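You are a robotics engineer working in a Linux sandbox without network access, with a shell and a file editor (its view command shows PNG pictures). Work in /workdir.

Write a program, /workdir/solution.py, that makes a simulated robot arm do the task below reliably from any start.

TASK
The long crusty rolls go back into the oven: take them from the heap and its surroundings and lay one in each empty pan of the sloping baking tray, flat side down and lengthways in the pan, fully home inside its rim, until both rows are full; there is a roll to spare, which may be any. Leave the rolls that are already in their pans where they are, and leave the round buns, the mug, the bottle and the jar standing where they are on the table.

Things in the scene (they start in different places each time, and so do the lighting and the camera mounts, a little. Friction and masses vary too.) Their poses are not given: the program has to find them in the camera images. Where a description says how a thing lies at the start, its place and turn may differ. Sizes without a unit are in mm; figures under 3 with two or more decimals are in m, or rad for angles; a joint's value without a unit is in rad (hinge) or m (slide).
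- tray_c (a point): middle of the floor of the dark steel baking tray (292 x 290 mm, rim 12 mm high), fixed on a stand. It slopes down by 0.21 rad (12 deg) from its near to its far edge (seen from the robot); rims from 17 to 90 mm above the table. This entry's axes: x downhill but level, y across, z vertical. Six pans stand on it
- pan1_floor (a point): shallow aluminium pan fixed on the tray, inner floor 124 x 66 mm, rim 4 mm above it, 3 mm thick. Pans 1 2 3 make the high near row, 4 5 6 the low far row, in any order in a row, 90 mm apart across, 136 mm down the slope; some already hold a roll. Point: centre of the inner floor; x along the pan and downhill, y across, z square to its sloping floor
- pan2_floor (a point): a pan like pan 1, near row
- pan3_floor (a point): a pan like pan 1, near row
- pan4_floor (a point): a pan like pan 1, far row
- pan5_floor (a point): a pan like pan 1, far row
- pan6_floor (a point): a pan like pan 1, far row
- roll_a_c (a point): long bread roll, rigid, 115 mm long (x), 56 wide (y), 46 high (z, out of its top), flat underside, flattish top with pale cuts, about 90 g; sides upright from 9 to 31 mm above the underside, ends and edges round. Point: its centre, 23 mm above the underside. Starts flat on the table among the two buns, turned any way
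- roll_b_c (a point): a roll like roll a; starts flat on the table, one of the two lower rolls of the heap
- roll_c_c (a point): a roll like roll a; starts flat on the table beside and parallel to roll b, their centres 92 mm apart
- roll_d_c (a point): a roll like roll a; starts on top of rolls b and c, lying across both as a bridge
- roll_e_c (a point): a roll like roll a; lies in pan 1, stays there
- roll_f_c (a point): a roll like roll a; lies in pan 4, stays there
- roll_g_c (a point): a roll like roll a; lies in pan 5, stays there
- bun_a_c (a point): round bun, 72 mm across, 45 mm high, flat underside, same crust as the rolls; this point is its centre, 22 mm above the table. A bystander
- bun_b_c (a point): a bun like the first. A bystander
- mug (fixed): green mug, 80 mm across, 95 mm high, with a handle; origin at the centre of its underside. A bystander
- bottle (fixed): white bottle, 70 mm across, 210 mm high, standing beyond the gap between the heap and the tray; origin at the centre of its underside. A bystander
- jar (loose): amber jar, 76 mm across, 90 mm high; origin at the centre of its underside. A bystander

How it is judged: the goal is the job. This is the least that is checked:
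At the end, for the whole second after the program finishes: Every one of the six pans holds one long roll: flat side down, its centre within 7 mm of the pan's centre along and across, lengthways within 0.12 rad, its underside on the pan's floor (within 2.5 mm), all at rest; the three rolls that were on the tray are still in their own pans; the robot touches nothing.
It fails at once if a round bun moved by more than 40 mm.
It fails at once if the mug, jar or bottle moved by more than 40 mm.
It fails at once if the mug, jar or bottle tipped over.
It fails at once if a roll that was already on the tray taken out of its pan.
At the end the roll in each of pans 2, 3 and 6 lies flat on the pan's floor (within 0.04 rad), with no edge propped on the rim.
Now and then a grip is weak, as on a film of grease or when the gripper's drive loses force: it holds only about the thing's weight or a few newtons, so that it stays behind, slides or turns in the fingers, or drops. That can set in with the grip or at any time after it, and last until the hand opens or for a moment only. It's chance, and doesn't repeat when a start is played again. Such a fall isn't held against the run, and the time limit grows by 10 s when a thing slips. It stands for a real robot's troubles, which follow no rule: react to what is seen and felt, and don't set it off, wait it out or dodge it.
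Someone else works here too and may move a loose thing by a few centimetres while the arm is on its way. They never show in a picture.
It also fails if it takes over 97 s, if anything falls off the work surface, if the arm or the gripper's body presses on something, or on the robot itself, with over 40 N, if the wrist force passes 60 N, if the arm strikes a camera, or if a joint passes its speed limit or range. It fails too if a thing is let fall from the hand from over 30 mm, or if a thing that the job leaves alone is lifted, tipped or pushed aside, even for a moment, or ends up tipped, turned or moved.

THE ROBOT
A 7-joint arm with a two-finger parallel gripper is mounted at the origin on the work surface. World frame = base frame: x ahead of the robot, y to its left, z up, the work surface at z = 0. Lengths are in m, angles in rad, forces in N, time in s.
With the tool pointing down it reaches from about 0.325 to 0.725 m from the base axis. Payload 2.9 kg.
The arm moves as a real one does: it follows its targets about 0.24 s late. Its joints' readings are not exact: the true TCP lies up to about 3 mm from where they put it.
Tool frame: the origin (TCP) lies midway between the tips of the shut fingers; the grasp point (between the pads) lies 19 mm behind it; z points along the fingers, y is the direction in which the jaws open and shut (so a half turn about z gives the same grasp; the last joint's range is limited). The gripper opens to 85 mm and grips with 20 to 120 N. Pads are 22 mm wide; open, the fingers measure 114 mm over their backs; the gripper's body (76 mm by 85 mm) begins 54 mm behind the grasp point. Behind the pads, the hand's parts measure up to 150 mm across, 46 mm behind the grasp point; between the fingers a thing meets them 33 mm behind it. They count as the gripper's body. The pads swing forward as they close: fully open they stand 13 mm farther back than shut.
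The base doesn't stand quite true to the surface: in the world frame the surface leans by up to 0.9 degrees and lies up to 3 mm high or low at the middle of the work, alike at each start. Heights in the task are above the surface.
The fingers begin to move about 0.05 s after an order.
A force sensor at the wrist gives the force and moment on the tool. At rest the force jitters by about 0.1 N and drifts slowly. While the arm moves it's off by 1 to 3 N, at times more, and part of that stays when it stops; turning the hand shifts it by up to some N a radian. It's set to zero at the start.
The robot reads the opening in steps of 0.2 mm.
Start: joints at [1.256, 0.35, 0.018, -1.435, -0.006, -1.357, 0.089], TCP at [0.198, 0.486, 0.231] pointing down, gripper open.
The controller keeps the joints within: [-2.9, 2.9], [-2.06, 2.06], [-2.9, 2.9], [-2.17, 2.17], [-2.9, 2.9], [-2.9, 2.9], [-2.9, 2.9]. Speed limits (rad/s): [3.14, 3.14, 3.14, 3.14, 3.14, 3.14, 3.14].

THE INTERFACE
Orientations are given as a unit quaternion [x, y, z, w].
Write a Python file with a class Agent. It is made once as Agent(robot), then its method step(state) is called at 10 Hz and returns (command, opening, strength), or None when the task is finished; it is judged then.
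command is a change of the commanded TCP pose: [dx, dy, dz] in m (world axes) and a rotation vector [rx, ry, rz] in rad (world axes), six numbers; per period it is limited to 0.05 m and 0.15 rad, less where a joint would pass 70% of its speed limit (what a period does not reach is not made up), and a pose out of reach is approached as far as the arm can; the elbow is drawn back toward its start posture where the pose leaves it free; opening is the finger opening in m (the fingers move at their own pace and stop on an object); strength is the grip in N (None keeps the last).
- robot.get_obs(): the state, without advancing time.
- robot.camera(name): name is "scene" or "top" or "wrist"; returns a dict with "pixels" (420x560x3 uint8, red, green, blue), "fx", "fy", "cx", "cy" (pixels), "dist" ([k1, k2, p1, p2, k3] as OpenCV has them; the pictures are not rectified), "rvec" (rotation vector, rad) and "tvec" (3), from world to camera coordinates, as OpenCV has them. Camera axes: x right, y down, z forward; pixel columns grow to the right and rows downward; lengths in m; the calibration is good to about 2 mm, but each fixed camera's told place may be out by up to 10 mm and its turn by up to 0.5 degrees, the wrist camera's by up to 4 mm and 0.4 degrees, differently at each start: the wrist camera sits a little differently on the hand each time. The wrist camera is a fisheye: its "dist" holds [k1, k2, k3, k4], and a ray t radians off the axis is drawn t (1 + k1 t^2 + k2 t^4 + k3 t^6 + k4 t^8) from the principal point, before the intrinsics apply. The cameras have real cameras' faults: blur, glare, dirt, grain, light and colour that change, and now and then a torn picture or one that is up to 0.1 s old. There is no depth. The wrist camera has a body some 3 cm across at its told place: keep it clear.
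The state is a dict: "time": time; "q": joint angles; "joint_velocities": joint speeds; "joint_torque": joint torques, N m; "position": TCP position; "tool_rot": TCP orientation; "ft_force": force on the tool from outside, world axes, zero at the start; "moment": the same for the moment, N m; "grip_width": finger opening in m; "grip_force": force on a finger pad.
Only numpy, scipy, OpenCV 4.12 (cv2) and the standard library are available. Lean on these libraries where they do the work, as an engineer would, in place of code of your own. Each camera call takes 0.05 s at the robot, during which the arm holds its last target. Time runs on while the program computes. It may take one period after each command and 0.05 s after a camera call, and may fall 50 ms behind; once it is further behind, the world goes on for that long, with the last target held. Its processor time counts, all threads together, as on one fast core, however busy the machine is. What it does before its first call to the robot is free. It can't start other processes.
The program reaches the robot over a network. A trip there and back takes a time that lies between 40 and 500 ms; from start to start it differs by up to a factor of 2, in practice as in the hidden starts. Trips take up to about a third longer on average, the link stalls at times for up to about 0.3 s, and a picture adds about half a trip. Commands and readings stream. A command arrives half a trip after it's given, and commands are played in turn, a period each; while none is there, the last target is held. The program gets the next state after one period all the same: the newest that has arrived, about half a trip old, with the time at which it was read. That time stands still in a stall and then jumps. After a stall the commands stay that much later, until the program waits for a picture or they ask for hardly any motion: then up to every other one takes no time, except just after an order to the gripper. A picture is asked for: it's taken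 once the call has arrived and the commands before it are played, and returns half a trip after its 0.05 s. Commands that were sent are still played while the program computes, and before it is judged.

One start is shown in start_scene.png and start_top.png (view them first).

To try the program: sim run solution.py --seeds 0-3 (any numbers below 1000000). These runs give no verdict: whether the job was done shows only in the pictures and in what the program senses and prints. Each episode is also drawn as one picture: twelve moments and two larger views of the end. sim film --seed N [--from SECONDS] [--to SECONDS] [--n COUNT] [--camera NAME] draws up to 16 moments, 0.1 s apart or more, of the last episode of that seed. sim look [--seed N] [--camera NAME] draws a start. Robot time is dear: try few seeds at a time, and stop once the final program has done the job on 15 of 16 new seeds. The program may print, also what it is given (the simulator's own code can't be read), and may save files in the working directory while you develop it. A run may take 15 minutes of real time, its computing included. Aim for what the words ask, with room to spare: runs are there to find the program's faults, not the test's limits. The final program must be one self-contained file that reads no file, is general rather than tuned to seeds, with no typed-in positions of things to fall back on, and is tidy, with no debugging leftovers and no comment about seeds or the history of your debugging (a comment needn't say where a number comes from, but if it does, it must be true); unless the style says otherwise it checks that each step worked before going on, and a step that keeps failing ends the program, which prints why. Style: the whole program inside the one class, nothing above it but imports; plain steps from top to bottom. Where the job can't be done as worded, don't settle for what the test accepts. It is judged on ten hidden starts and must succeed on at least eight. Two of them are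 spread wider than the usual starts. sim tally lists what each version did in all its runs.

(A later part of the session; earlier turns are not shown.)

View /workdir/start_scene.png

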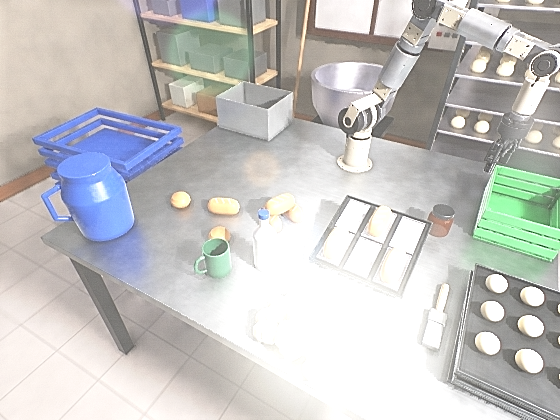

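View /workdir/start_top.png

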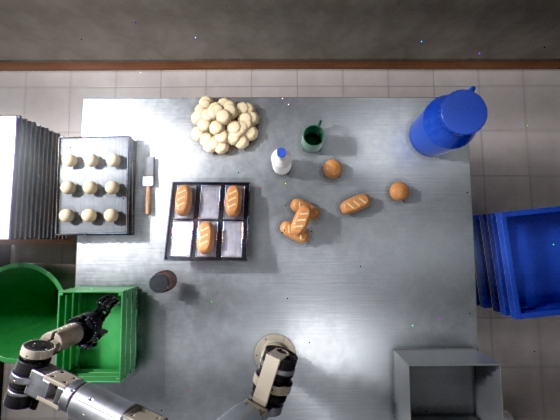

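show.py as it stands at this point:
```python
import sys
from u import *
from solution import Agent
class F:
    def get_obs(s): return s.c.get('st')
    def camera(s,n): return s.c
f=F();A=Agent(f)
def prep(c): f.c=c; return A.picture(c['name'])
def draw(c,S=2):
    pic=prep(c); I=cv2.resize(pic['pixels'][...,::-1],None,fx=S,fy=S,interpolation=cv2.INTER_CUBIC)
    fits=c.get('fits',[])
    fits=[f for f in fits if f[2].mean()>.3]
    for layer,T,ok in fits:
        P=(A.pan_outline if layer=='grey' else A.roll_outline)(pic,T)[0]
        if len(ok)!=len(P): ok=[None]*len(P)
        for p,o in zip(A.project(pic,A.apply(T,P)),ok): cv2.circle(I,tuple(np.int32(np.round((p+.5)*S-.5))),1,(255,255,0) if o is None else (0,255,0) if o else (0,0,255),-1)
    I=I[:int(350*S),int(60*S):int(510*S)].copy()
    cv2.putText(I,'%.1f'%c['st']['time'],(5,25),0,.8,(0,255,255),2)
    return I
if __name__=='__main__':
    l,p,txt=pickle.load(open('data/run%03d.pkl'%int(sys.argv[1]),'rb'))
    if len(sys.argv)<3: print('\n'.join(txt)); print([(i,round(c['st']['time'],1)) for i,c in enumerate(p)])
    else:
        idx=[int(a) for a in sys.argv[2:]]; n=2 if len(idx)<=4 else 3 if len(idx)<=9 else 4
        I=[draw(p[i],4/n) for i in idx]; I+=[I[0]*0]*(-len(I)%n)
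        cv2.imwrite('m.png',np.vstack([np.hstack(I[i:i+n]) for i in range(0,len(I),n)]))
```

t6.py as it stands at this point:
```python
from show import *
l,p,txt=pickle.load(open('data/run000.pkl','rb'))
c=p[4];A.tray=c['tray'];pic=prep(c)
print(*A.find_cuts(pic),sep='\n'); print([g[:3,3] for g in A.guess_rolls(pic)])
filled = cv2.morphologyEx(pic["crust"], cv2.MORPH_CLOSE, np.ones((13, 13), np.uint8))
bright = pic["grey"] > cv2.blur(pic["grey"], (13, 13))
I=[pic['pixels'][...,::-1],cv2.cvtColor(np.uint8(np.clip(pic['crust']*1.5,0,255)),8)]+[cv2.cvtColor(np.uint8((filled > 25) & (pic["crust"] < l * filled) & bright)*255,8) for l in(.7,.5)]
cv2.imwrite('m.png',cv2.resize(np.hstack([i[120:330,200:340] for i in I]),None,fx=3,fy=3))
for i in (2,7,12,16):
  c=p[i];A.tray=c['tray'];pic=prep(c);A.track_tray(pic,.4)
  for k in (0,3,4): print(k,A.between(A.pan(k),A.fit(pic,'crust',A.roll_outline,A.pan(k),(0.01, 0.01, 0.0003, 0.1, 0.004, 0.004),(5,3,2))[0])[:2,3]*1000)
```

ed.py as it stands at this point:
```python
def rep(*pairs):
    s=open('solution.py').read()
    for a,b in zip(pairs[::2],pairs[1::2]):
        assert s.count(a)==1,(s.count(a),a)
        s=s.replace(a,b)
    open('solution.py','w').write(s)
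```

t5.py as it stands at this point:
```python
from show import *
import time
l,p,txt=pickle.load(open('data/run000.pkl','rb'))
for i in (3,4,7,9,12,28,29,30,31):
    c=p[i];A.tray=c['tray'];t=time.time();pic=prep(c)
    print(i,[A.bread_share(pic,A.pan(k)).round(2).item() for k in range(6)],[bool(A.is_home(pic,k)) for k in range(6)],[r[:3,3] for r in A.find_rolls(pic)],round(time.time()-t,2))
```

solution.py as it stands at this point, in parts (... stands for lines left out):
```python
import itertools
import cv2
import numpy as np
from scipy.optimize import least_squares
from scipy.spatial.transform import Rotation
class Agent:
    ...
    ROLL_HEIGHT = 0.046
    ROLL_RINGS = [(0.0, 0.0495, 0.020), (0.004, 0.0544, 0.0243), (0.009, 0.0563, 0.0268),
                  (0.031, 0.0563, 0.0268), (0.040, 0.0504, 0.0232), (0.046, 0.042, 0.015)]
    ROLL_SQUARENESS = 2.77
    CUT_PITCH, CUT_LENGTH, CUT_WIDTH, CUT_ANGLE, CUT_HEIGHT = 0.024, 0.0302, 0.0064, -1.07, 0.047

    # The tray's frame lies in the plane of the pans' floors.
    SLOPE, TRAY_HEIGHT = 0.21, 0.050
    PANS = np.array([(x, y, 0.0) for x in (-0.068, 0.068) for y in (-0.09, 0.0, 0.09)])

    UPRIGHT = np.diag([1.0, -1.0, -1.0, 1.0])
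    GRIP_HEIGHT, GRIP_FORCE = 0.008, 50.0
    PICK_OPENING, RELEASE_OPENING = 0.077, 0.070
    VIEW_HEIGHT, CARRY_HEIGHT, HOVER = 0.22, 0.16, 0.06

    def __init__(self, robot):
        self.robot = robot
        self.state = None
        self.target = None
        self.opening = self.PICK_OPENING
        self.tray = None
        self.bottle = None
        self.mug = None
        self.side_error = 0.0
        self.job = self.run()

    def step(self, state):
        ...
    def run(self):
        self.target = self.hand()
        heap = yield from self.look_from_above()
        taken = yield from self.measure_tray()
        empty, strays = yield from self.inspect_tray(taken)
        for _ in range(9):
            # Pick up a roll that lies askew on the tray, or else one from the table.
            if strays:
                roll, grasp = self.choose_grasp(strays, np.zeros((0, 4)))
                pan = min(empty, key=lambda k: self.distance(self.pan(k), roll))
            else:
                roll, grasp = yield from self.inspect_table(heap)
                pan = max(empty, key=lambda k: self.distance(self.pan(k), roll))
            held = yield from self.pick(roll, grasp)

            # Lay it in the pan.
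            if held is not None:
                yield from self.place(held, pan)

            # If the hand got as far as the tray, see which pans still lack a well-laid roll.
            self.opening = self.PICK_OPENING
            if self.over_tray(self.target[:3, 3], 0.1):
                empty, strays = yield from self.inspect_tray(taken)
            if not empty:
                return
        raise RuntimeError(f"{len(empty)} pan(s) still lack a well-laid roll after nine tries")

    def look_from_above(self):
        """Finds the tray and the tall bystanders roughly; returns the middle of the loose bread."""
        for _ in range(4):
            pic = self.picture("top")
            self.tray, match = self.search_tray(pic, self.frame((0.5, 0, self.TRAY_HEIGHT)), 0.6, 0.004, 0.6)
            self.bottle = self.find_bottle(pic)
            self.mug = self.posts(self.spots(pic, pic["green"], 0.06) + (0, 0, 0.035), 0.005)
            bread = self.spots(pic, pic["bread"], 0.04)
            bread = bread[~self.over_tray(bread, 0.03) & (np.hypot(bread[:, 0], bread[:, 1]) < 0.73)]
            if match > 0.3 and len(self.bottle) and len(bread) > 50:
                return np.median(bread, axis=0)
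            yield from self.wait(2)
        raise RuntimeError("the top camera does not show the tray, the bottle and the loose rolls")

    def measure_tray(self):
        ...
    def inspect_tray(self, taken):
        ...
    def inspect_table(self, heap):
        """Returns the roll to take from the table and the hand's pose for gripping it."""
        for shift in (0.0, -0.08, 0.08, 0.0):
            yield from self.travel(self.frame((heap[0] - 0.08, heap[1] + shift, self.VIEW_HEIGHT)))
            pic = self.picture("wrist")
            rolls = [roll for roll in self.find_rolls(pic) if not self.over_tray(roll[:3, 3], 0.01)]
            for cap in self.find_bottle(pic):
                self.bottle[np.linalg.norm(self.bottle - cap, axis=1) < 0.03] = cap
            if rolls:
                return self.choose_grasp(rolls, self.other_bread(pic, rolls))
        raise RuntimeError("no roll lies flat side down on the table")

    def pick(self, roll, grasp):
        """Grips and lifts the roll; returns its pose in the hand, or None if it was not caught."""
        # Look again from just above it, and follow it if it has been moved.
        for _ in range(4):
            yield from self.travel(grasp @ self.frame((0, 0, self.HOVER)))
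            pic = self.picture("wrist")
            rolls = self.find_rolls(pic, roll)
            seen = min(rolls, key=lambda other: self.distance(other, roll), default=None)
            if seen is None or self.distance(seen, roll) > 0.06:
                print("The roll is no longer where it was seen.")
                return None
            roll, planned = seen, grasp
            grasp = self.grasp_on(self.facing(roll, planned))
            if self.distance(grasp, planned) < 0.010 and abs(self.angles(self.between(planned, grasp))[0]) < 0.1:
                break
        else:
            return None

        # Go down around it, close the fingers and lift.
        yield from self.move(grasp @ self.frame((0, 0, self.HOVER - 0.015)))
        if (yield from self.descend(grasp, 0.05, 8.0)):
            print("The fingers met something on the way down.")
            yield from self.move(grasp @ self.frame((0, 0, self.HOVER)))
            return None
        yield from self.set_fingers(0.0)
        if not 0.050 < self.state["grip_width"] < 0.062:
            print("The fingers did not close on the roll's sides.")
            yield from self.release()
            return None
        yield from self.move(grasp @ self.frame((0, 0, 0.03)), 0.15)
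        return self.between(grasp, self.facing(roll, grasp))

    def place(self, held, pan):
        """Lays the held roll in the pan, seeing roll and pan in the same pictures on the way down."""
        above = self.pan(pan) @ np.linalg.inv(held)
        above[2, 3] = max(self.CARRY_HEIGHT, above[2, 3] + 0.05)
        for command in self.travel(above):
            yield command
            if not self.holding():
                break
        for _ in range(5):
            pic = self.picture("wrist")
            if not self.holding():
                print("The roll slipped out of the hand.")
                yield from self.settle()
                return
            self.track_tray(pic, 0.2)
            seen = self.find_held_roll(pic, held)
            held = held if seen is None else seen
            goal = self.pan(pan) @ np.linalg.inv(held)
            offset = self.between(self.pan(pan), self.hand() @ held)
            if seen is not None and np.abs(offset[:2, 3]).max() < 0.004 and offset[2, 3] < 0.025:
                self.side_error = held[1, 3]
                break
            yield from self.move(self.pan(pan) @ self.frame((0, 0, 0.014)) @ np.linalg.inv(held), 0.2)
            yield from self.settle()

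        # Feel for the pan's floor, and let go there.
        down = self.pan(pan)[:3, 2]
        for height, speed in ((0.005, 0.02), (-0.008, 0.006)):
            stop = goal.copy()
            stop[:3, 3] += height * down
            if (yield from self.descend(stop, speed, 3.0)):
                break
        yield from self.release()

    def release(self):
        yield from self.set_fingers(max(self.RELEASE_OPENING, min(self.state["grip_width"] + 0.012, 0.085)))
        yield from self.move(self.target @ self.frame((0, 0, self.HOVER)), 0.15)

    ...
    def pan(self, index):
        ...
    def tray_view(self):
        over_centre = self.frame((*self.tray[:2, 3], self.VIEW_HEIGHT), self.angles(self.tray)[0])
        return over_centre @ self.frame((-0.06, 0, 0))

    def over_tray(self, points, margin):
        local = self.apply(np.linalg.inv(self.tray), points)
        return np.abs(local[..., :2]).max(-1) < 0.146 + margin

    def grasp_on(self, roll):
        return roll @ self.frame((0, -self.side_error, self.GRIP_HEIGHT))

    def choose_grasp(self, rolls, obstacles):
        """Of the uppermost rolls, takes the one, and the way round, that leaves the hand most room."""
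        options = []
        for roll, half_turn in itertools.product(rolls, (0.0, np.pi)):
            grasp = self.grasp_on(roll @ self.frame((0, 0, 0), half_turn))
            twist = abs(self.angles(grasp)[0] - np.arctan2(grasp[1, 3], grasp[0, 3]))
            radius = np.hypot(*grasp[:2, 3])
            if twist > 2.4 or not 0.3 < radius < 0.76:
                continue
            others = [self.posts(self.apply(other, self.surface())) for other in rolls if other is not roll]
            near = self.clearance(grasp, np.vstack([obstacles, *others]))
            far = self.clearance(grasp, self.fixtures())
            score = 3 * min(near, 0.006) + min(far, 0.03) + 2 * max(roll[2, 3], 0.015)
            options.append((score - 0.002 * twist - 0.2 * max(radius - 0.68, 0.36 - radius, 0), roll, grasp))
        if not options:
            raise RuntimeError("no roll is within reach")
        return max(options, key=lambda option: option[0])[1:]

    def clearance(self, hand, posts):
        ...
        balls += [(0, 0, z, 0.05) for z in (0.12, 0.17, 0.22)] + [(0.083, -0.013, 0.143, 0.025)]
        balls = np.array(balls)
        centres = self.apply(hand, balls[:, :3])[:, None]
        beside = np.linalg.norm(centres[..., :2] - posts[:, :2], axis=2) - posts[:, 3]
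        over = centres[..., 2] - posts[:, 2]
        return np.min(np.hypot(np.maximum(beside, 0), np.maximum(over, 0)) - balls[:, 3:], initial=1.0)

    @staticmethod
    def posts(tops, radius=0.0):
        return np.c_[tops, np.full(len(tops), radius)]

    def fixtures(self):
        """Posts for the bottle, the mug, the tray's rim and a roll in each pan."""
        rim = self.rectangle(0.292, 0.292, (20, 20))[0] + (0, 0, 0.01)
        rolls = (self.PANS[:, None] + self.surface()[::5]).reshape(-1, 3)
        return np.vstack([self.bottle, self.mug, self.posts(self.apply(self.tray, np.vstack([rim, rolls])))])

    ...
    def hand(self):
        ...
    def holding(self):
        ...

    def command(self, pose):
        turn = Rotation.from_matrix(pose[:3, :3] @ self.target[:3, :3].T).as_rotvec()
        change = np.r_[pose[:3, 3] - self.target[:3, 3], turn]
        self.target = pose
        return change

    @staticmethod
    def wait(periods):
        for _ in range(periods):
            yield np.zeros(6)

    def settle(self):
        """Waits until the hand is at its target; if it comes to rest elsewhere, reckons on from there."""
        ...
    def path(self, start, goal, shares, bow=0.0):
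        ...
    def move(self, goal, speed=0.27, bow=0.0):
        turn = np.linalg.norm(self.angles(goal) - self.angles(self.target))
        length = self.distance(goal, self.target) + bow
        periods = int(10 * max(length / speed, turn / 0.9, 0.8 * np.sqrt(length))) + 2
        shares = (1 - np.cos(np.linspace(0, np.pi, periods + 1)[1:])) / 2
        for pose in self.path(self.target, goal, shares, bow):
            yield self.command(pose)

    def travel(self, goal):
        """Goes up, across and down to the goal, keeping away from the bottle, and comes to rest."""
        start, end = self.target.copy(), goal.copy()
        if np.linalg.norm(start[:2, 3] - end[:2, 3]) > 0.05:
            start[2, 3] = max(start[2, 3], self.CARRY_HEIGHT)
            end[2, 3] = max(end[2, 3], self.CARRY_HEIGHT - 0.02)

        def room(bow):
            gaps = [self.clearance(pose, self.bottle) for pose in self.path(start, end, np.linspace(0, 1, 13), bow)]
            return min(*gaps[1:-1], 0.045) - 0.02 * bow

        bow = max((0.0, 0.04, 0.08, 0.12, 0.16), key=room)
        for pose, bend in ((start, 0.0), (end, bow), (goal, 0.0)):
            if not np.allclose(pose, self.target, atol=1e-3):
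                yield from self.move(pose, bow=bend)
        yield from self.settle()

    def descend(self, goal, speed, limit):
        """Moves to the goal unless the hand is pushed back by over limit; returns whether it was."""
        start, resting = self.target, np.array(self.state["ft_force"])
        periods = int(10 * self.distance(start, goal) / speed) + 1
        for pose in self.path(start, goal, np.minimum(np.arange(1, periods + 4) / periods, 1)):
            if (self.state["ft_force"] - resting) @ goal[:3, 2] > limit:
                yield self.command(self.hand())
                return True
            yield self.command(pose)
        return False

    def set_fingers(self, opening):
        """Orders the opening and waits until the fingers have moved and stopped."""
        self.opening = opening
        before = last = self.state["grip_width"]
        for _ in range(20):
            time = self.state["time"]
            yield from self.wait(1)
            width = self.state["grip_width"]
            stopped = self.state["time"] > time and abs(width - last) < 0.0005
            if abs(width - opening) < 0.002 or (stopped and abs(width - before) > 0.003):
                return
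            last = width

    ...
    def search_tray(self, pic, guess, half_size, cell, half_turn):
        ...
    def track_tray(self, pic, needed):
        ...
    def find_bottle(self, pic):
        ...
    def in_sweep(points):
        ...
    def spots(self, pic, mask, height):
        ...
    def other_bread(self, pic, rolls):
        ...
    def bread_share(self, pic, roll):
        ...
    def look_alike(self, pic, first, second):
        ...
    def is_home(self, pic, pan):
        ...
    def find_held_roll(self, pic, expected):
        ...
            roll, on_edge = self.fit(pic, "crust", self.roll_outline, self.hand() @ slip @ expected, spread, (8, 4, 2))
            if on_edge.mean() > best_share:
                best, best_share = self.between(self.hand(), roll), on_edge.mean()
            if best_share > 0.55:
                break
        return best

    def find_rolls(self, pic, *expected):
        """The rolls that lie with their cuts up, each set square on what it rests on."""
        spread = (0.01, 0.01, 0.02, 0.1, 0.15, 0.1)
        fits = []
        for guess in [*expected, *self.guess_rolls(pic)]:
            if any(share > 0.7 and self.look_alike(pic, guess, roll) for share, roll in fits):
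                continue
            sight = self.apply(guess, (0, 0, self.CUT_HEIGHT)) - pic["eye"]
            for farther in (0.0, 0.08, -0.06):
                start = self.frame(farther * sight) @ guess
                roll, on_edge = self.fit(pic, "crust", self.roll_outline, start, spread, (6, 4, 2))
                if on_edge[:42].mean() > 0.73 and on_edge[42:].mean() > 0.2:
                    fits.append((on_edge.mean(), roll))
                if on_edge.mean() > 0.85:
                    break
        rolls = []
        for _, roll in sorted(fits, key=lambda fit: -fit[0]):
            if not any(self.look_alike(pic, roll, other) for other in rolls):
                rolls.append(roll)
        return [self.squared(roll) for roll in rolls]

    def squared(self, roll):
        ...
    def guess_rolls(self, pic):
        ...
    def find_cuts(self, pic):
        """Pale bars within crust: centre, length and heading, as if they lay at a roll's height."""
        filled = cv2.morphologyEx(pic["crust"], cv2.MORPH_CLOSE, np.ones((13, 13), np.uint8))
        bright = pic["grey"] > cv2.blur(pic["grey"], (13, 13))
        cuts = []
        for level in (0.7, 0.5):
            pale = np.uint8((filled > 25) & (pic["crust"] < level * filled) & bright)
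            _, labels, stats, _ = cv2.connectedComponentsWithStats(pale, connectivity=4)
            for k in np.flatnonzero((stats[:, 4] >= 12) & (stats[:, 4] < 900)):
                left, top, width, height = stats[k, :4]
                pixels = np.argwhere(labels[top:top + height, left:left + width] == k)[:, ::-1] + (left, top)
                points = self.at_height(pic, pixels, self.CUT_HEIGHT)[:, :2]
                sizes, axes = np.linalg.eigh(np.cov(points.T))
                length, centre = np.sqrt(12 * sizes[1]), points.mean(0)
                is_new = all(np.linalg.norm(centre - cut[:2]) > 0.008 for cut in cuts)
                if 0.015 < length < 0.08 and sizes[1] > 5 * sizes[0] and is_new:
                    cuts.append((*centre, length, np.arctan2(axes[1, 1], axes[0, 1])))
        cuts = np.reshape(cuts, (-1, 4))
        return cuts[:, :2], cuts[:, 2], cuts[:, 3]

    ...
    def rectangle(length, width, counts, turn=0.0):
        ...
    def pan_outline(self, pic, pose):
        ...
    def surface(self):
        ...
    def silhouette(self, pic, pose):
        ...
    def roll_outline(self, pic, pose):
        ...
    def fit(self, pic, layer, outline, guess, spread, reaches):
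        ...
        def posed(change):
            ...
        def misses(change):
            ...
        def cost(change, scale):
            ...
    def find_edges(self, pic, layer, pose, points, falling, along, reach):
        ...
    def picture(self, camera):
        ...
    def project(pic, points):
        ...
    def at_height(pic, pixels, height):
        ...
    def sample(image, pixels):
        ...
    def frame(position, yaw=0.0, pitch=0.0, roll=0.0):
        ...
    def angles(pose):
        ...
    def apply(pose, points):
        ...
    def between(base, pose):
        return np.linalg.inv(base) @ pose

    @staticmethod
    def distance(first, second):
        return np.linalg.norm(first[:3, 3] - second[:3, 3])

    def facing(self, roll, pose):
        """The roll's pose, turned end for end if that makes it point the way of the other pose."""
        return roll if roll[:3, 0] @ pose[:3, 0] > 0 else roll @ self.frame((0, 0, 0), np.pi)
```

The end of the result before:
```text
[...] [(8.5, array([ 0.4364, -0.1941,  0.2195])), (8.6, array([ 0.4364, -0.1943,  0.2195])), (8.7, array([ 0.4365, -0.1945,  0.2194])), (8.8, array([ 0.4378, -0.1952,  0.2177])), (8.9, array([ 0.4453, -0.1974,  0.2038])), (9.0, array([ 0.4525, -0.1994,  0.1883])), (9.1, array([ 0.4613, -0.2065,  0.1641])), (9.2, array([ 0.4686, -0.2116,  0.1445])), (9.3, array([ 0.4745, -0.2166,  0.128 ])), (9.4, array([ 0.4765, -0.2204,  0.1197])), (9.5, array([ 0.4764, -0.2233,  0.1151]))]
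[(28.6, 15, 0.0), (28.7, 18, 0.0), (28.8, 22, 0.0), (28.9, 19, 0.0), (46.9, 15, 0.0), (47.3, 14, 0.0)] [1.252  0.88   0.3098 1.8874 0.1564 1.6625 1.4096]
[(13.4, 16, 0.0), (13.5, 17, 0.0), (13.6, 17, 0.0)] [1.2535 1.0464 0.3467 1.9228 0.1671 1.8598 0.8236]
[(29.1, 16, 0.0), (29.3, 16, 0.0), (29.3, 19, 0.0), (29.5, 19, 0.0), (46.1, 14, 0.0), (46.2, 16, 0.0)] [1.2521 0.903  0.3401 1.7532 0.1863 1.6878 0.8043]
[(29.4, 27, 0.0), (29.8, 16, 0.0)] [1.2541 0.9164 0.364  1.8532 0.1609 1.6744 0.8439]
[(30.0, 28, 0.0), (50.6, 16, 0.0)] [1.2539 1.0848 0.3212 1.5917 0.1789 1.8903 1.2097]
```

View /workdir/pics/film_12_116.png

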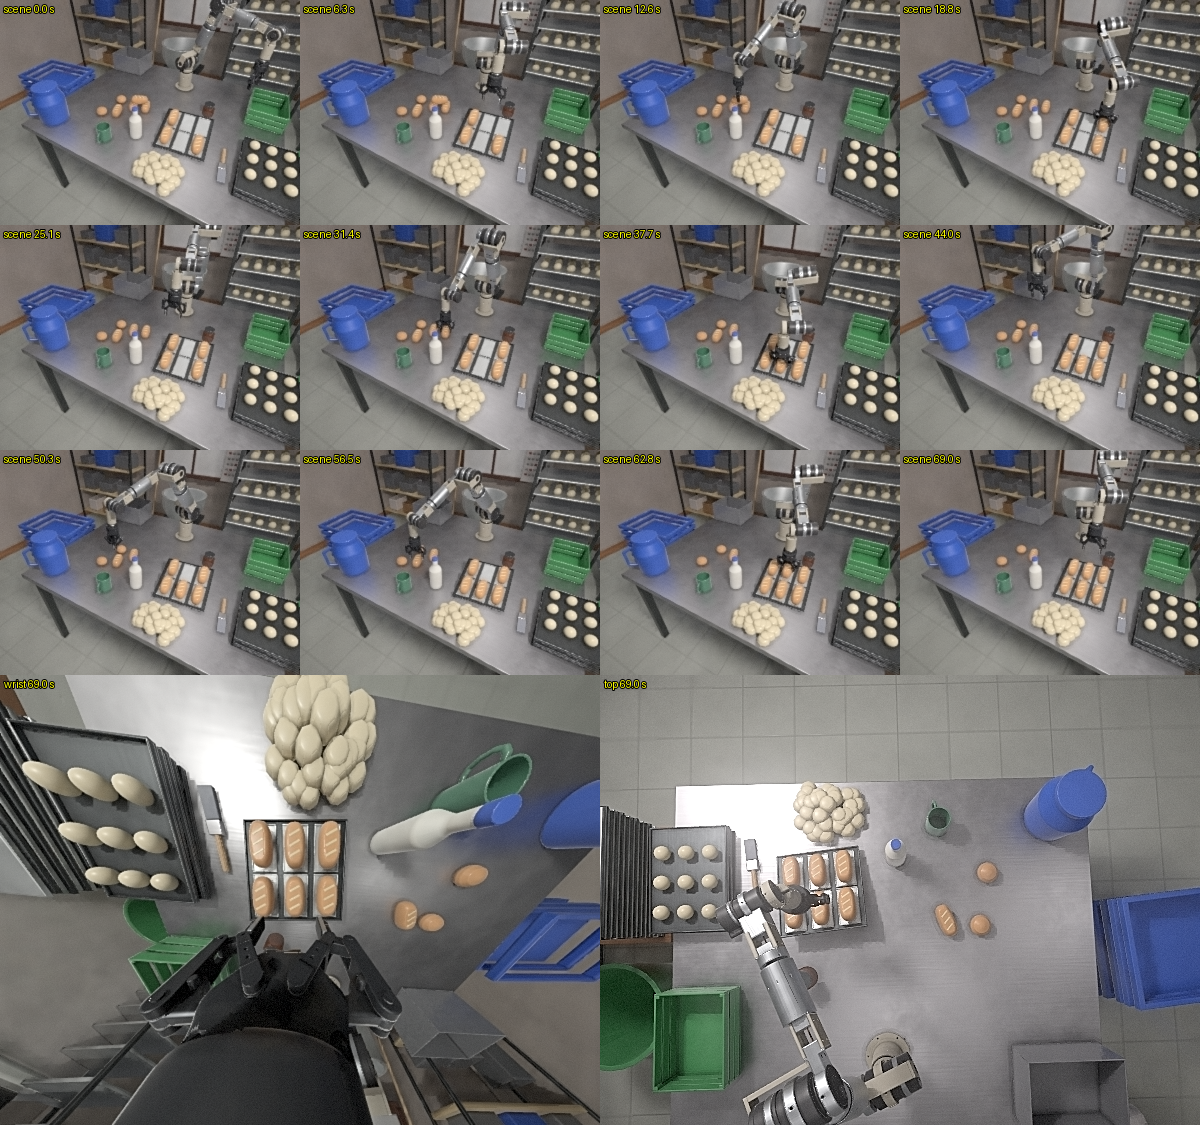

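```bash
cd /workdir; cat > t6.py <<'E'
from show import *
l,p,txt=pickle.load(open('data/run000.pkl','rb'))
I=[]
for i in (28,30):
  c=p[i];A.tray=c['tray'];pic=prep(c)
  print(np.c_[A.find_cuts(pic)])
  for g in A.guess_rolls(pic):
    if g[1,3]>.35 and g[0,3]<.48:
      T,ok=A.fit(pic,'crust',A.roll_outline,g,(0.01, 0.01, 0.02, 0.1, 0.15, 0.1),(6,4,2));print(g[:3,3],T[:3,3],ok[:42].mean(),ok[42:].mean())
  filled = cv2.morphologyEx(pic["crust"], cv2.MORPH_CLOSE, np.ones((13, 13), np.uint8))
  bright = pic["grey"] > cv2.blur(pic["grey"], (13, 13))
  J=[pic['pixels'][...,::-1],cv2.cvtColor(np.uint8(np.clip(pic['crust']*1.5,0,255)),8)]+[cv2.cvtColor(np.uint8((filled > 25) & (pic["crust"] < l * filled) & bright)*255,8) for l in(.7,.5)]
  I.append(np.hstack([i[150:290,190:330] for i in J]))
cv2.imwrite('m.png',cv2.resize(np.vstack(I),None,fx=3,fy=3))
l,p,t=pickle.load(open('data/run002.pkl','rb'))
for s,T,o in l:
  if 27.7<s['time']<29.3: print(round(s['time'],2),((s['position']-T[:3,3])*1000).round(1),round(s['position'][2]*1000,1),s['ft_force'].round(1),round(s['grip_width']*1000,1),round(s['grip_force']),o)
E
python3 t6.py
```

View /workdir/m.png

```text
[[ 0.8134  0.2252  0.0175  1.5192]
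 [ 0.7635  0.2234  0.0256  2.9558]
 [ 0.8188  0.7879  0.0766  1.5807]
 [ 0.6643 -0.1898  0.0313  1.821 ]
 [ 0.5839  0.2689  0.0179 -3.0872]
 [ 0.5808  0.2983  0.0335  1.9159]
 [ 0.5914  0.3982  0.0348  1.9184]
 [ 0.568   0.2004  0.0327  1.9217]
 [ 0.5951 -0.0619  0.0276  2.0621]
 [ 0.556   0.3012  0.0343  1.932 ]
 [ 0.736   0.825   0.0606 -2.4625]
 [ 0.5609  0.3505  0.0223  3.0312]
 [ 0.5722 -0.0631  0.0325  2.0621]
 [ 0.5431  0.2013  0.0328  1.9501]
 [ 0.5664  0.4031  0.035   1.9117]
 [ 0.5256  0.3091  0.046   2.2109]
 [ 0.5172  0.2027  0.0342  1.9494]
 [ 0.5409  0.4071  0.035   1.9456]
 [ 0.5104  0.2727  0.0179  3.0214]
 [ 0.4917  0.3872  0.054   1.5878]
 [ 0.4816  0.2963  0.0157  1.7841]
 [ 0.4687  0.214   0.0263  1.4374]
 [ 0.4752  0.3966  0.0412  1.2863]
 [ 0.4006  0.2595  0.0694  3.0429]
 [ 0.414   0.2076  0.0362  1.9899]
 [ 0.4388  0.4295  0.041   1.9602]
 [ 0.3832  0.2092  0.0368  1.9997]
 [ 0.3398  0.2494  0.054  -2.9998]
 [ 0.3379  0.4386  0.0278  1.4518]
 [ 0.7595  0.1389  0.0532  2.4198]
 [ 0.5506 -0.0383  0.0324 -3.0849]
 [ 0.457   0.2294  0.0314  1.4917]
 [ 0.428   0.4549  0.0302  2.8916]]
[[ 0.7388  0.2587  0.0575  1.9753]
 [ 0.7393  0.2173  0.0513  2.4317]
 [ 0.7774  0.1611  0.0464  2.33  ]
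 [ 0.7546  0.1487  0.0591  2.323 ]
 [ 0.7407  0.7378  0.0649 -2.5063]
 [ 0.5897  0.3874  0.0348  1.925 ]
 [ 0.5786  0.2842  0.0333  1.9431]
 [ 0.7511  0.8454  0.0589  0.8476]
 [ 0.5633  0.3904  0.0356  1.9413]
 [ 0.6629 -0.1671  0.0358  1.799 ]
 [ 0.5238  0.25    0.078   3.1291]
 [ 0.5521  0.2848  0.0349  1.9552]
 [ 0.5646  0.1837  0.0307  1.9595]
 [ 0.5961 -0.0618  0.0339  2.0229]
 [ 0.5308  0.3983  0.0468  2.1967]
 [ 0.5382  0.1805  0.0333  1.9762]
 [ 0.5242  0.2856  0.0361  1.9592]
 [ 0.5156  0.3068  0.0248 -2.9507]
 [ 0.5725 -0.0601  0.0264  2.0223]
 [ 0.5117  0.421   0.0224 -3.0832]
 [ 0.5103  0.178   0.0338  1.985 ]
 [ 0.4551  0.22    0.0279  1.5272]
 [ 0.4379  0.3686  0.0343  3.1192]
 [ 0.3962  0.2433  0.0755 -3.0201]
 [ 0.3938  0.1678  0.0373  2.0546]
 [ 0.3541  0.1973  0.071  -3.0641]
 [ 0.357   0.1653  0.0395  2.0705]
 [ 0.3592  0.449   0.0216  3.0315]
 [ 0.3177  0.163   0.0407  2.075 ]
 [ 0.3075  0.2211  0.0272 -2.6423]
 [ 0.7918  0.1111  0.0198 -3.1212]
 [ 0.7413  0.6388  0.0559 -2.7584]
 [ 0.4155  0.2491  0.0255 -3.012 ]
 [ 0.4057  0.2403  0.0168 -3.1129]
 [ 0.3806  0.2413  0.0291 -3.0963]
 [ 0.3462  0.4197  0.0451  2.0149]]
27.82 [ 0.1 -0.  10.9] 18.1 [ 0.5 -1.5  0.8] 77.0 0 0.077
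27.94 [-0.   0.   5.4] 12.7 [ 0.3 -1.4  0.9] 77.0 0 0.0
28.02 [-0.  0.  3.] 10.2 [-0.  -1.1  0.6] 77.0 0 0.0
28.14 [0.  0.  1.2] 8.5 [ 0.2 -0.7  0.8] 77.0 0 0.0
28.23 [0.1 0.  0.6] 7.9 [ 0.4 -0.9  0.9] 77.0 0 0.0
28.33 [0.1 0.  0.3] 7.5 [ 0.4 -1.   0.9] 64.2 0 0.0
28.42 [0.2 0.  0.7] 7.9 [ 0.3 -0.8  4.8] 54.9 56 0.0
28.53 [ 0.5 -0.1 -4. ] 7.7 [ 0.8 -1.3 10.7] 54.9 57 0.0
28.63 [  0.5  -0.1 -14.6] 7.6 [ 0.6 -0.9 15.1] 54.9 58 0.0
28.74 [  0.5  -0.1 -25.2] 7.6 [-0.2 -0.6 18.5] 54.9 58 0.0
28.84 [  0.5  -0.1 -29.6] 7.6 [-2.5 -0.4 22.7] 54.9 59 0.0
28.93 [  0.5  -0.1 -37.8] 7.6 [-2.9 -0.5 19.1] 54.9 58 0.0
29.04 [  0.3  -0.  -59.8] 8.1 [ 1.  -1.2 -0.7] 54.9 56 0.0
29.12 [ -2.1  -0.2 -86.3] 12.4 [ 0.5 -2.1 -0.2] 54.9 56 0.0
29.24 [  -4.2    0.2 -107.8] 21.6 [ 0.5 -1.3 -0.5] 54.9 56 0.0
```

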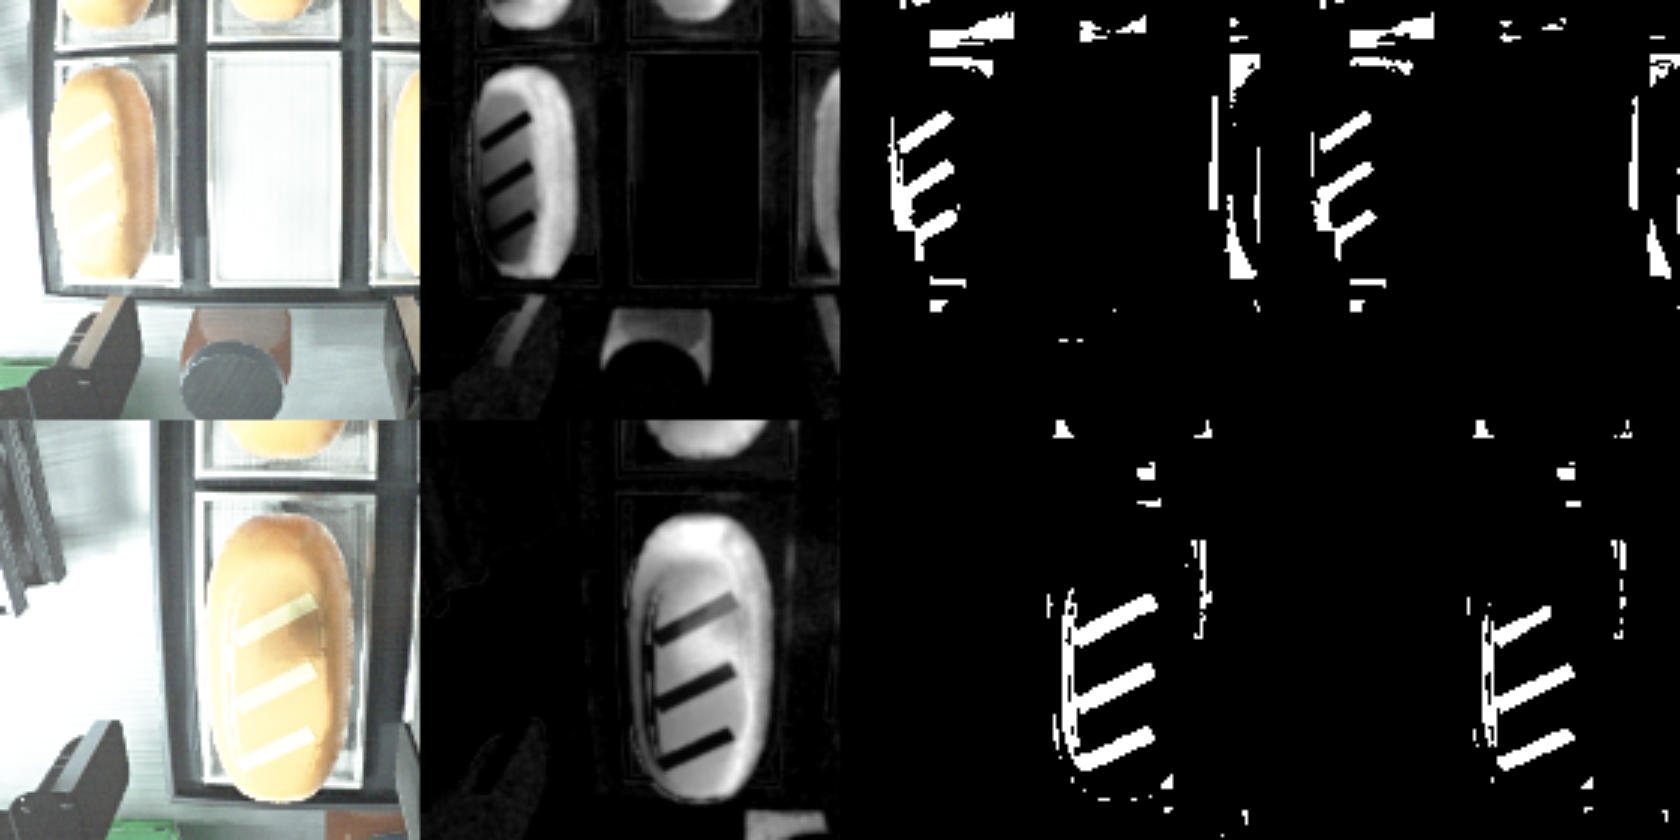

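```bash
cd /workdir; python3 - <<'E'
from ed import rep
s=open('solution.py').read()
def sect(a,b): return s[s.index(a):s.index(b)]
rep('''        for level in (0.7, 0.5):
            pale = np.uint8((filled > 25) & (pic["crust"] < level * filled) & bright)
''','''        for level, thinnest in ((0.7, 3), (0.7, 1), (0.5, 4), (0.5, 1), (0.3, 2)):
            pale = np.uint8((filled > 25) & (pic["crust"] < level * filled) & bright)
            pale = cv2.morphologyEx(pale, cv2.MORPH_OPEN, np.ones((thinnest, thinnest), np.uint8))
''','sizes[1] > 5 * sizes[0]','sizes[1] > 8 * sizes[0]',
'''                roll, grasp = self.choose_grasp(strays, np.zeros((0, 4)))
                pan = min(empty, key=lambda k: self.distance(self.pan(k), roll))
            else:
                roll, grasp = yield from self.inspect_table(heap)
                pan = max(empty, key=lambda k: self.distance(self.pan(k), roll))
            held = yield from self.pick(roll, grasp)

            # Lay it in the pan.
            if held is not None:
                yield from self.place(held, pan)
''','''                pan = min(empty, key=lambda k: self.distance(self.pan(k), strays[0]))
                roll, grip = self.choose_grip(strays[:1], pan, self.bottle)
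            else:
                pan = max(empty, key=lambda k: np.linalg.norm(self.pan(k)[:3, 3] - heap))
                roll, grip = self.choose_grip(*(yield from self.inspect_table(heap)), pan)
            picked = yield from self.pick(roll, grip)

            # Lay it in the pan.
            if picked:
                yield from self.place(np.linalg.inv(grip), pan)
'''.replace('strays[:1], pan, self.bottle','strays[:1], self.bottle, pan'),
'Returns the roll to take from the table and the hand\'s pose for gripping it.','Returns the rolls that lie free on the table, and posts for everything around them.',
'return self.choose_grasp(rolls, self.other_bread(pic, rolls))','return rolls, np.vstack([self.other_bread(pic, rolls), self.fixtures()])',
sect('    def pick(','    def place('),'''    def pick(self, roll, grip):
        """Grips and lifts the roll, with the hand at grip in its frame; returns whether it was caught."""
        # Look again from just above it, and follow it if it has been moved.
        for _ in range(4):
            planned = roll @ grip
            yield from self.travel(self.raised(planned, self.HOVER))
            rolls = self.find_rolls(self.picture("wrist"), roll)
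            seen = min(rolls, key=lambda other: self.distance(other, roll), default=None)
            if seen is None or self.distance(seen, roll) > 0.015 + self.PICK_OPENING / 2:
                print("The roll is no longer where it was seen.")
                return False
            roll = self.facing(seen, roll)
            grasp = roll @ grip
            if self.distance(grasp, planned) < 0.010 and abs(self.angles(self.between(planned, grasp))[0]) < 0.1:
                break
        else:
            print("The roll does not stay in one place.")
            return False

        # Go down around it, close the fingers and lift.
        yield from self.move(self.raised(grasp, self.HOVER - 0.015))
        if (yield from self.descend(grasp, 0.05, 8.0)):
            print("The fingers met something on the way down.")
            yield from self.move(self.raised(grasp, self.HOVER))
            return False
        yield from self.set_fingers(0.0)
        if not 0.050 < self.state["grip_width"] < 0.062:
            print("The fingers did not close on the roll's sides.")
            yield from self.release()
            return False
        yield from self.move(self.raised(grasp, 0.03), 0.15)
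        return True

'''.replace('0.015 + self.PICK_OPENING / 2','0.06'),
'self.move(self.target @ self.frame((0, 0, self.HOVER)), 0.15)','self.move(self.raised(self.target, self.HOVER), 0.15)',
sect('    def grasp_on','    @staticmethod\n    def posts'),'''    def choose_grip(self, rolls, obstacles, pan):
        """Returns a roll and the hand's pose in its frame: an uppermost roll, with most room and reach to spare."""
        options = []
        for index, half_turn, lean in itertools.product(range(len(rolls)), (0.0, np.pi), (0.0, -0.1, -0.2, 0.15)):
            roll = rolls[index] @ self.frame((0, 0, 0), half_turn)
            grasp_point = self.frame((0, -self.side_error, self.GRIP_HEIGHT + self.PAD_DEPTH), 0, lean)
            grip = self.raised(grasp_point, -self.PAD_DEPTH)
            grasp, laid = roll @ grip, self.pan(pan) @ grip
            twist = abs(self.angles(grasp)[0] - np.arctan2(grasp[1, 3], grasp[0, 3]))
            if twist > 2.4 or self.strain(grasp) > 0.025:
                continue
            others = [self.apply(other, self.surface()) for k, other in enumerate(rolls) if k != index]
            roll_gap = self.clearance(grasp, self.posts(np.reshape(others, (-1, 3))))
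            room = 3 * min(roll_gap, 0.006) + 1.5 * min(self.clearance(grasp, obstacles), 0.025)
            strain = sum(self.strain(pose) + self.strain(self.lifted(pose)) for pose in (grasp, laid))
            score = room + 3 * max(roll[2, 3], 0.015) - 0.5 * strain - 0.002 * twist - 0.01 * abs(lean)
            options.append((score, roll, grip))
        if not options:
            raise RuntimeError("no roll is within reach")
        return max(options, key=lambda option: option[0])[1:]

    def strain(self, hand):
        """How far the wrist would be outside the range in which the elbow moves freely."""
        span = np.linalg.norm(self.apply(hand, (0, 0, self.WRIST_LENGTH)) - (0, 0, self.SHOULDER_HEIGHT))
        return max(self.ARM_SPAN[0] - span, span - self.ARM_SPAN[1], 0.0)

    def clearance(self, hand, posts):
        """Least gap between the hand with what it holds, taken as balls, and upright posts (x, y, top, radius)."""
        fingers = [(-0.005, 0.046, 0.018, 0.008), (0.005, 0.046, 0.018, 0.008),
                   (0, 0.05, 0.042, 0.011), (0, 0.055, 0.07, 0.02)]
        body = [(0, 0, z, 0.05) for z in (0.12, 0.17, 0.22)]
        camera = [(0.083, -0.013, 0.143, 0.025)]
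        load = [(x, 0, 0.015, 0.03) for x in (-0.03, 0.03) if self.opening == 0]
        balls = np.array([(x, side * y, z, r) for x, y, z, r in fingers for side in (-1, 1)] + body + camera + load)
        centres = self.apply(hand, balls[:, :3])[:, None]
        beside = np.linalg.norm(centres[..., :2] - posts[:, :2], axis=2) - posts[:, 3]
        over = centres[..., 2] - posts[:, 2]
        return np.min(np.hypot(np.maximum(beside, 0), np.maximum(over, 0)) - balls[:, 3:], initial=1.0)

''',
'''    VIEW_HEIGHT, CARRY''','''    SHOULDER_HEIGHT, WRIST_LENGTH, ARM_SPAN = 0.228, 0.313, (0.40, 0.775)
    VIEW_HEIGHT, CARRY''',
'GRIP_HEIGHT, GRIP_FORCE = 0.008, 50.0','GRIP_HEIGHT, PAD_DEPTH, GRIP_FORCE = 0.008, 0.019, 50.0',
'''        above = self.pan(pan) @ np.linalg.inv(held)
        above[2, 3] = max(self.CARRY_HEIGHT, above[2, 3] + 0.05)
        for command in self.travel(above):''','''        for command in self.travel(self.lifted(self.pan(pan) @ np.linalg.inv(held))):''',
sect('        start, end = self.target.copy()','    def descend'),'''        if np.linalg.norm(self.target[:2, 3] - goal[:2, 3]) > 0.05:
            start, end = self.lifted(self.target), self.lifted(goal)
            wanted = min(0.035, self.clearance(start, self.bottle), self.clearance(end, self.bottle)) - 0.002
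            for bow in (0.0, 0.03, 0.06, 0.09, 0.12, 0.15):
                way = self.path(start, end, np.linspace(0, 1, 21), bow)
                if all(self.clearance(pose, self.bottle) > wanted for pose in way):
                    break
            yield from self.move(start)
            yield from self.move(end, bow=bow)
        yield from self.move(goal)
        yield from self.settle()

''',
'''        turn = np.linalg.norm(self.angles(goal)''','''        if np.allclose(goal, self.target, atol=1e-3):
            return
        turn = np.linalg.norm(self.angles(goal)''',
'''        before = last = self.state["grip_width"]
''','''        before = last = self.state["grip_width"]
        yield from self.wait(1)
        # Ease off, so that the hand does not go on pressing the roll onto what it lies on.
        yield self.command(self.raised(self.target, 0.0015))
''',
'''    def facing(''','''    def raised(self, pose, height):
        """The pose moved along its own z axis."""
        return pose @ self.frame((0, 0, height))

    def lifted(self, pose):
        """The pose moved straight up to the carrying height, if it is lower."""
        return self.frame((0, 0, max(self.CARRY_HEIGHT - pose[2, 3], 0))) @ pose

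    def facing(''',
'self.move(self.pan(pan) @ self.frame((0, 0, 0.014)) @ np.linalg.inv(held), 0.2)','self.move(self.raised(self.pan(pan), 0.014) @ np.linalg.inv(held), 0.2)',
sect('        down = self.pan(pan)','                break\n        yield from self.release()'),'''        for height, speed in ((0.005, 0.02), (-0.008, 0.006)):
            if (yield from self.descend(self.raised(self.pan(pan), height) @ np.linalg.inv(held), speed, 3.0)):
''',
'''            goal = self.pan(pan) @ np.linalg.inv(held)
''','',
'        self.mug = None','        self.clutter = None',
'''            self.mug = self.posts(self.spots(pic, pic["green"], 0.06) + (0, 0, 0.035), 0.005)
''','''            mug, jug = self.spots(pic, pic["green"], 0.06), self.spots(pic, pic["blue"], 0.18)
            self.clutter = self.posts(np.vstack([mug, jug]) + (0, 0, 0.035), 0.005)
''',
'self.bottle, self.mug,','self.bottle, self.clutter,',
'Posts for the bottle, the mug, the tray','Posts for the bottle, the mug, the blue jug, the tray',
)
s=open('mkdev.py').read()
a=s.index('    def choose_grasp');b=s.index('    def find_rolls')
s=s[:a]+'''    def choose_grip(s,rolls,ob,pan):
        r=super().choose_grip(rolls,ob,pan); g=r[0]@r[1]; s.P('choose of',len(rolls),s.v(g),'room',s.clearance(g,ob).round(3),'pan',pan,s.pan(pan)[:2,3]); return r
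'''+s[b:]
open('mkdev.py','w').write(s)
E
python3 t5.py | cut -c1-400; python3 mkdev.py; sim run dev.py --seeds 3,108,110,120
```

```text
3 [0.79, 0.0, 0.0, 1.0, 1.0, 0.0] [False, False, False, False, True, False] [array([ 0.5999, -0.3731, -0.004 ]), array([0.5322, 0.2093, 0.0437]), array([ 0.5783, -0.1143,  0.042 ])] 0.38
4 [0.0, 0.0, 0.0, 0.0, 0.0, 0.0] [False, False, False, False, False, False] [array([ 0.6015, -0.3696, -0.003 ]), array([ 0.5796, -0.1125,  0.0437])] 0.46
7 [1.0, 0.0, 0.94, 1.0, 1.0, 0.0] [True, False, True, True, True, False] [array([0.5275, 0.2148, 0.0401]), array([ 0.5714, -0.1611, -0.0039]), array([0.5407, 0.2997, 0.0331]), array([0.4192, 0.4066, 0.0673]), array([0.3967, 0.2256, 0.063 ]), array([ 0.5741, -0.069 , -0.004 ])] 0.37
9 [1.0, 0.42, 1.0, 1.0, 1.0, 0.0] [False, False, False, False, False, False] [array([ 0.5732, -0.1635, -0.0023]), array([ 0.5997, -0.3723, -0.0015]), array([ 0.5755, -0.0698, -0.0029])] 0.27
12 [1.0, 0.0, 0.91, 1.0, 1.0, 1.0] [True, False, True, True, True, True] [array([0.5283, 0.2135, 0.0384]), array([0.3962, 0.2253, 0.0626]), array([0.5488, 0.3911, 0.0393]), array([0.4191, 0.4062, 0.0692]), array([0.5401, 0.3006, 0.0359])] 0.36
28 [1.0, 0.0, 0.94, 1.0, 1.0, 1.0] [True, False, True, True, True, True] [array([ 0.5742, -0.0704, -0.004 ]), array([0.5397, 0.3001, 0.0358]), array([0.3963, 0.2254, 0.0626]), array([0.5283, 0.2112, 0.0363]), array([0.549 , 0.3911, 0.0389]), array([0.4187, 0.4068, 0.0669])] 0.5
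29 [1.0, 0.0, 1.0, 1.0, 1.0, 1.0] [True, False, True, True, True, True] [array([0.5475, 0.3878, 0.0392]), array([0.5285, 0.2118, 0.0381]), array([0.4174, 0.4045, 0.0657]), array([ 0.5743, -0.0692, -0.0029]), array([0.5389, 0.2991, 0.0384]), array([0.3977, 0.2272, 0.0675])] 0.73
30 [1.0, 0.0, 1.0, 1.0, 1.0, 1.0] [True, False, True, True, True, True] [array([0.5281, 0.2116, 0.0375]), array([0.3969, 0.227 , 0.0667]), array([ 0.5743, -0.0717, -0.004 ]), array([0.5477, 0.3878, 0.0387]), array([0.5389, 0.299 , 0.0381]), array([0.4179, 0.4041, 0.0659])] 0.8
31 [1.0, 0.0, 1.0, 1.0, 1.0, 1.0] [True, False, True, True, True, True] [array([0.5284, 0.2113, 0.0378]), array([0.5479, 0.3875, 0.0385]), array([0.5392, 0.2986, 0.038 ]), array([0.3961, 0.226 , 0.0661]), array([0.4173, 0.4041, 0.0663]), array([ 0.5745, -0.0669, -0.0015])] 0.66
seed 3: ran (63.19 s, 1.88 s of it while the program computed)
  peaks (forces smoothed over 0.04 s; joint_speed as a share of its limit): {'wrist_N': 16.36, 'joint_speed': 0.48}; upsets: ['roll_a was moved 25 mm at 7.4 s']
  printed:
    Done: every pan holds a roll.
    data/run010.pkl
     61.5 HOME 0 True [-1.   0.2 -0. ] [ 0. -0.  0.] 0.94
     61.5 HOME 2 True [-1.3  0.4  0. ] [ 0.007 -0.     0.   ] 0.9
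     61.5 HOME 4 True [-1.1  0.9  0. ] [0.016 0.    0.   ] 0.91
seed 108: ran (55.82 s, 1.74 s of it while the program computed)
  peaks (forces smoothed over 0.04 s; joint_speed as a share of its limit): {'wrist_N': 12.48, 'joint_speed': 0.55}; upsets: ['roll_a was moved 27 mm at 8.9 s']
  printed:
    Done: every pan holds a roll.
    data/run007.pkl
     54.3 HOME 1 True [-1.   0.2 -0. ] [ 0.008 -0.     0.   ] 0.95
     54.3 HOME 2 True [-0.7  1.2 -0. ] [ 0.007 -0.     0.001] 0.93
     54.3 HOME 3 True [-0.9 -0.  -0.1] [ 0.028  0.    -0.   ] 0.91
seed 110: ran (61.04 s, 1.54 s of it while the program computed)
  peaks (forces smoothed over 0.04 s; joint_speed as a share of its limit): {'wrist_N': 13.63, 'joint_speed': 0.43}
  printed:
    Done: every pan holds a roll.
    data/run008.pkl
     59.5 HOME 1 True [-1.3  0.2 -0. ] [-0.001 -0.     0.   ] 0.96
     59.5 HOME 2 True [-1.   0.8 -0. ] [ 0.009 -0.     0.   ] 0.88
     59.5 HOME 5 True [-2.   0.4 -0. ] [ 0.005 -0.     0.   ] 0.92
seed 120: ran (64.55 s, 2.92 s of it while the program computed)
  peaks (forces smoothed over 0.04 s; joint_speed as a share of its limit): {'wrist_N': 18.59, 'joint_speed': 0.48}
  printed:
    Done: every pan holds a roll.
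    data/run009.pkl
     62.7 HOME 0 True [-0.   0.9 -0. ] [ 0.01 -0.    0.  ] 0.93
     62.7 HOME 2 True [-0.5  2.2 -0. ] [ 0. -0.  0.] 0.68
     62.7 HOME 4 True [-0.5  1.   0. ] [ 0.01  0.   -0.  ] 0.88
seed 3 drawn, picture: /workdir/pics/film_16_3.png
seed 108 drawn, picture: /workdir/pics/film_16_108.png
seed 110 drawn, picture: /workdir/pics/film_16_110.png
seed 120 drawn, picture: /workdir/pics/film_16_120.png
4 run
```

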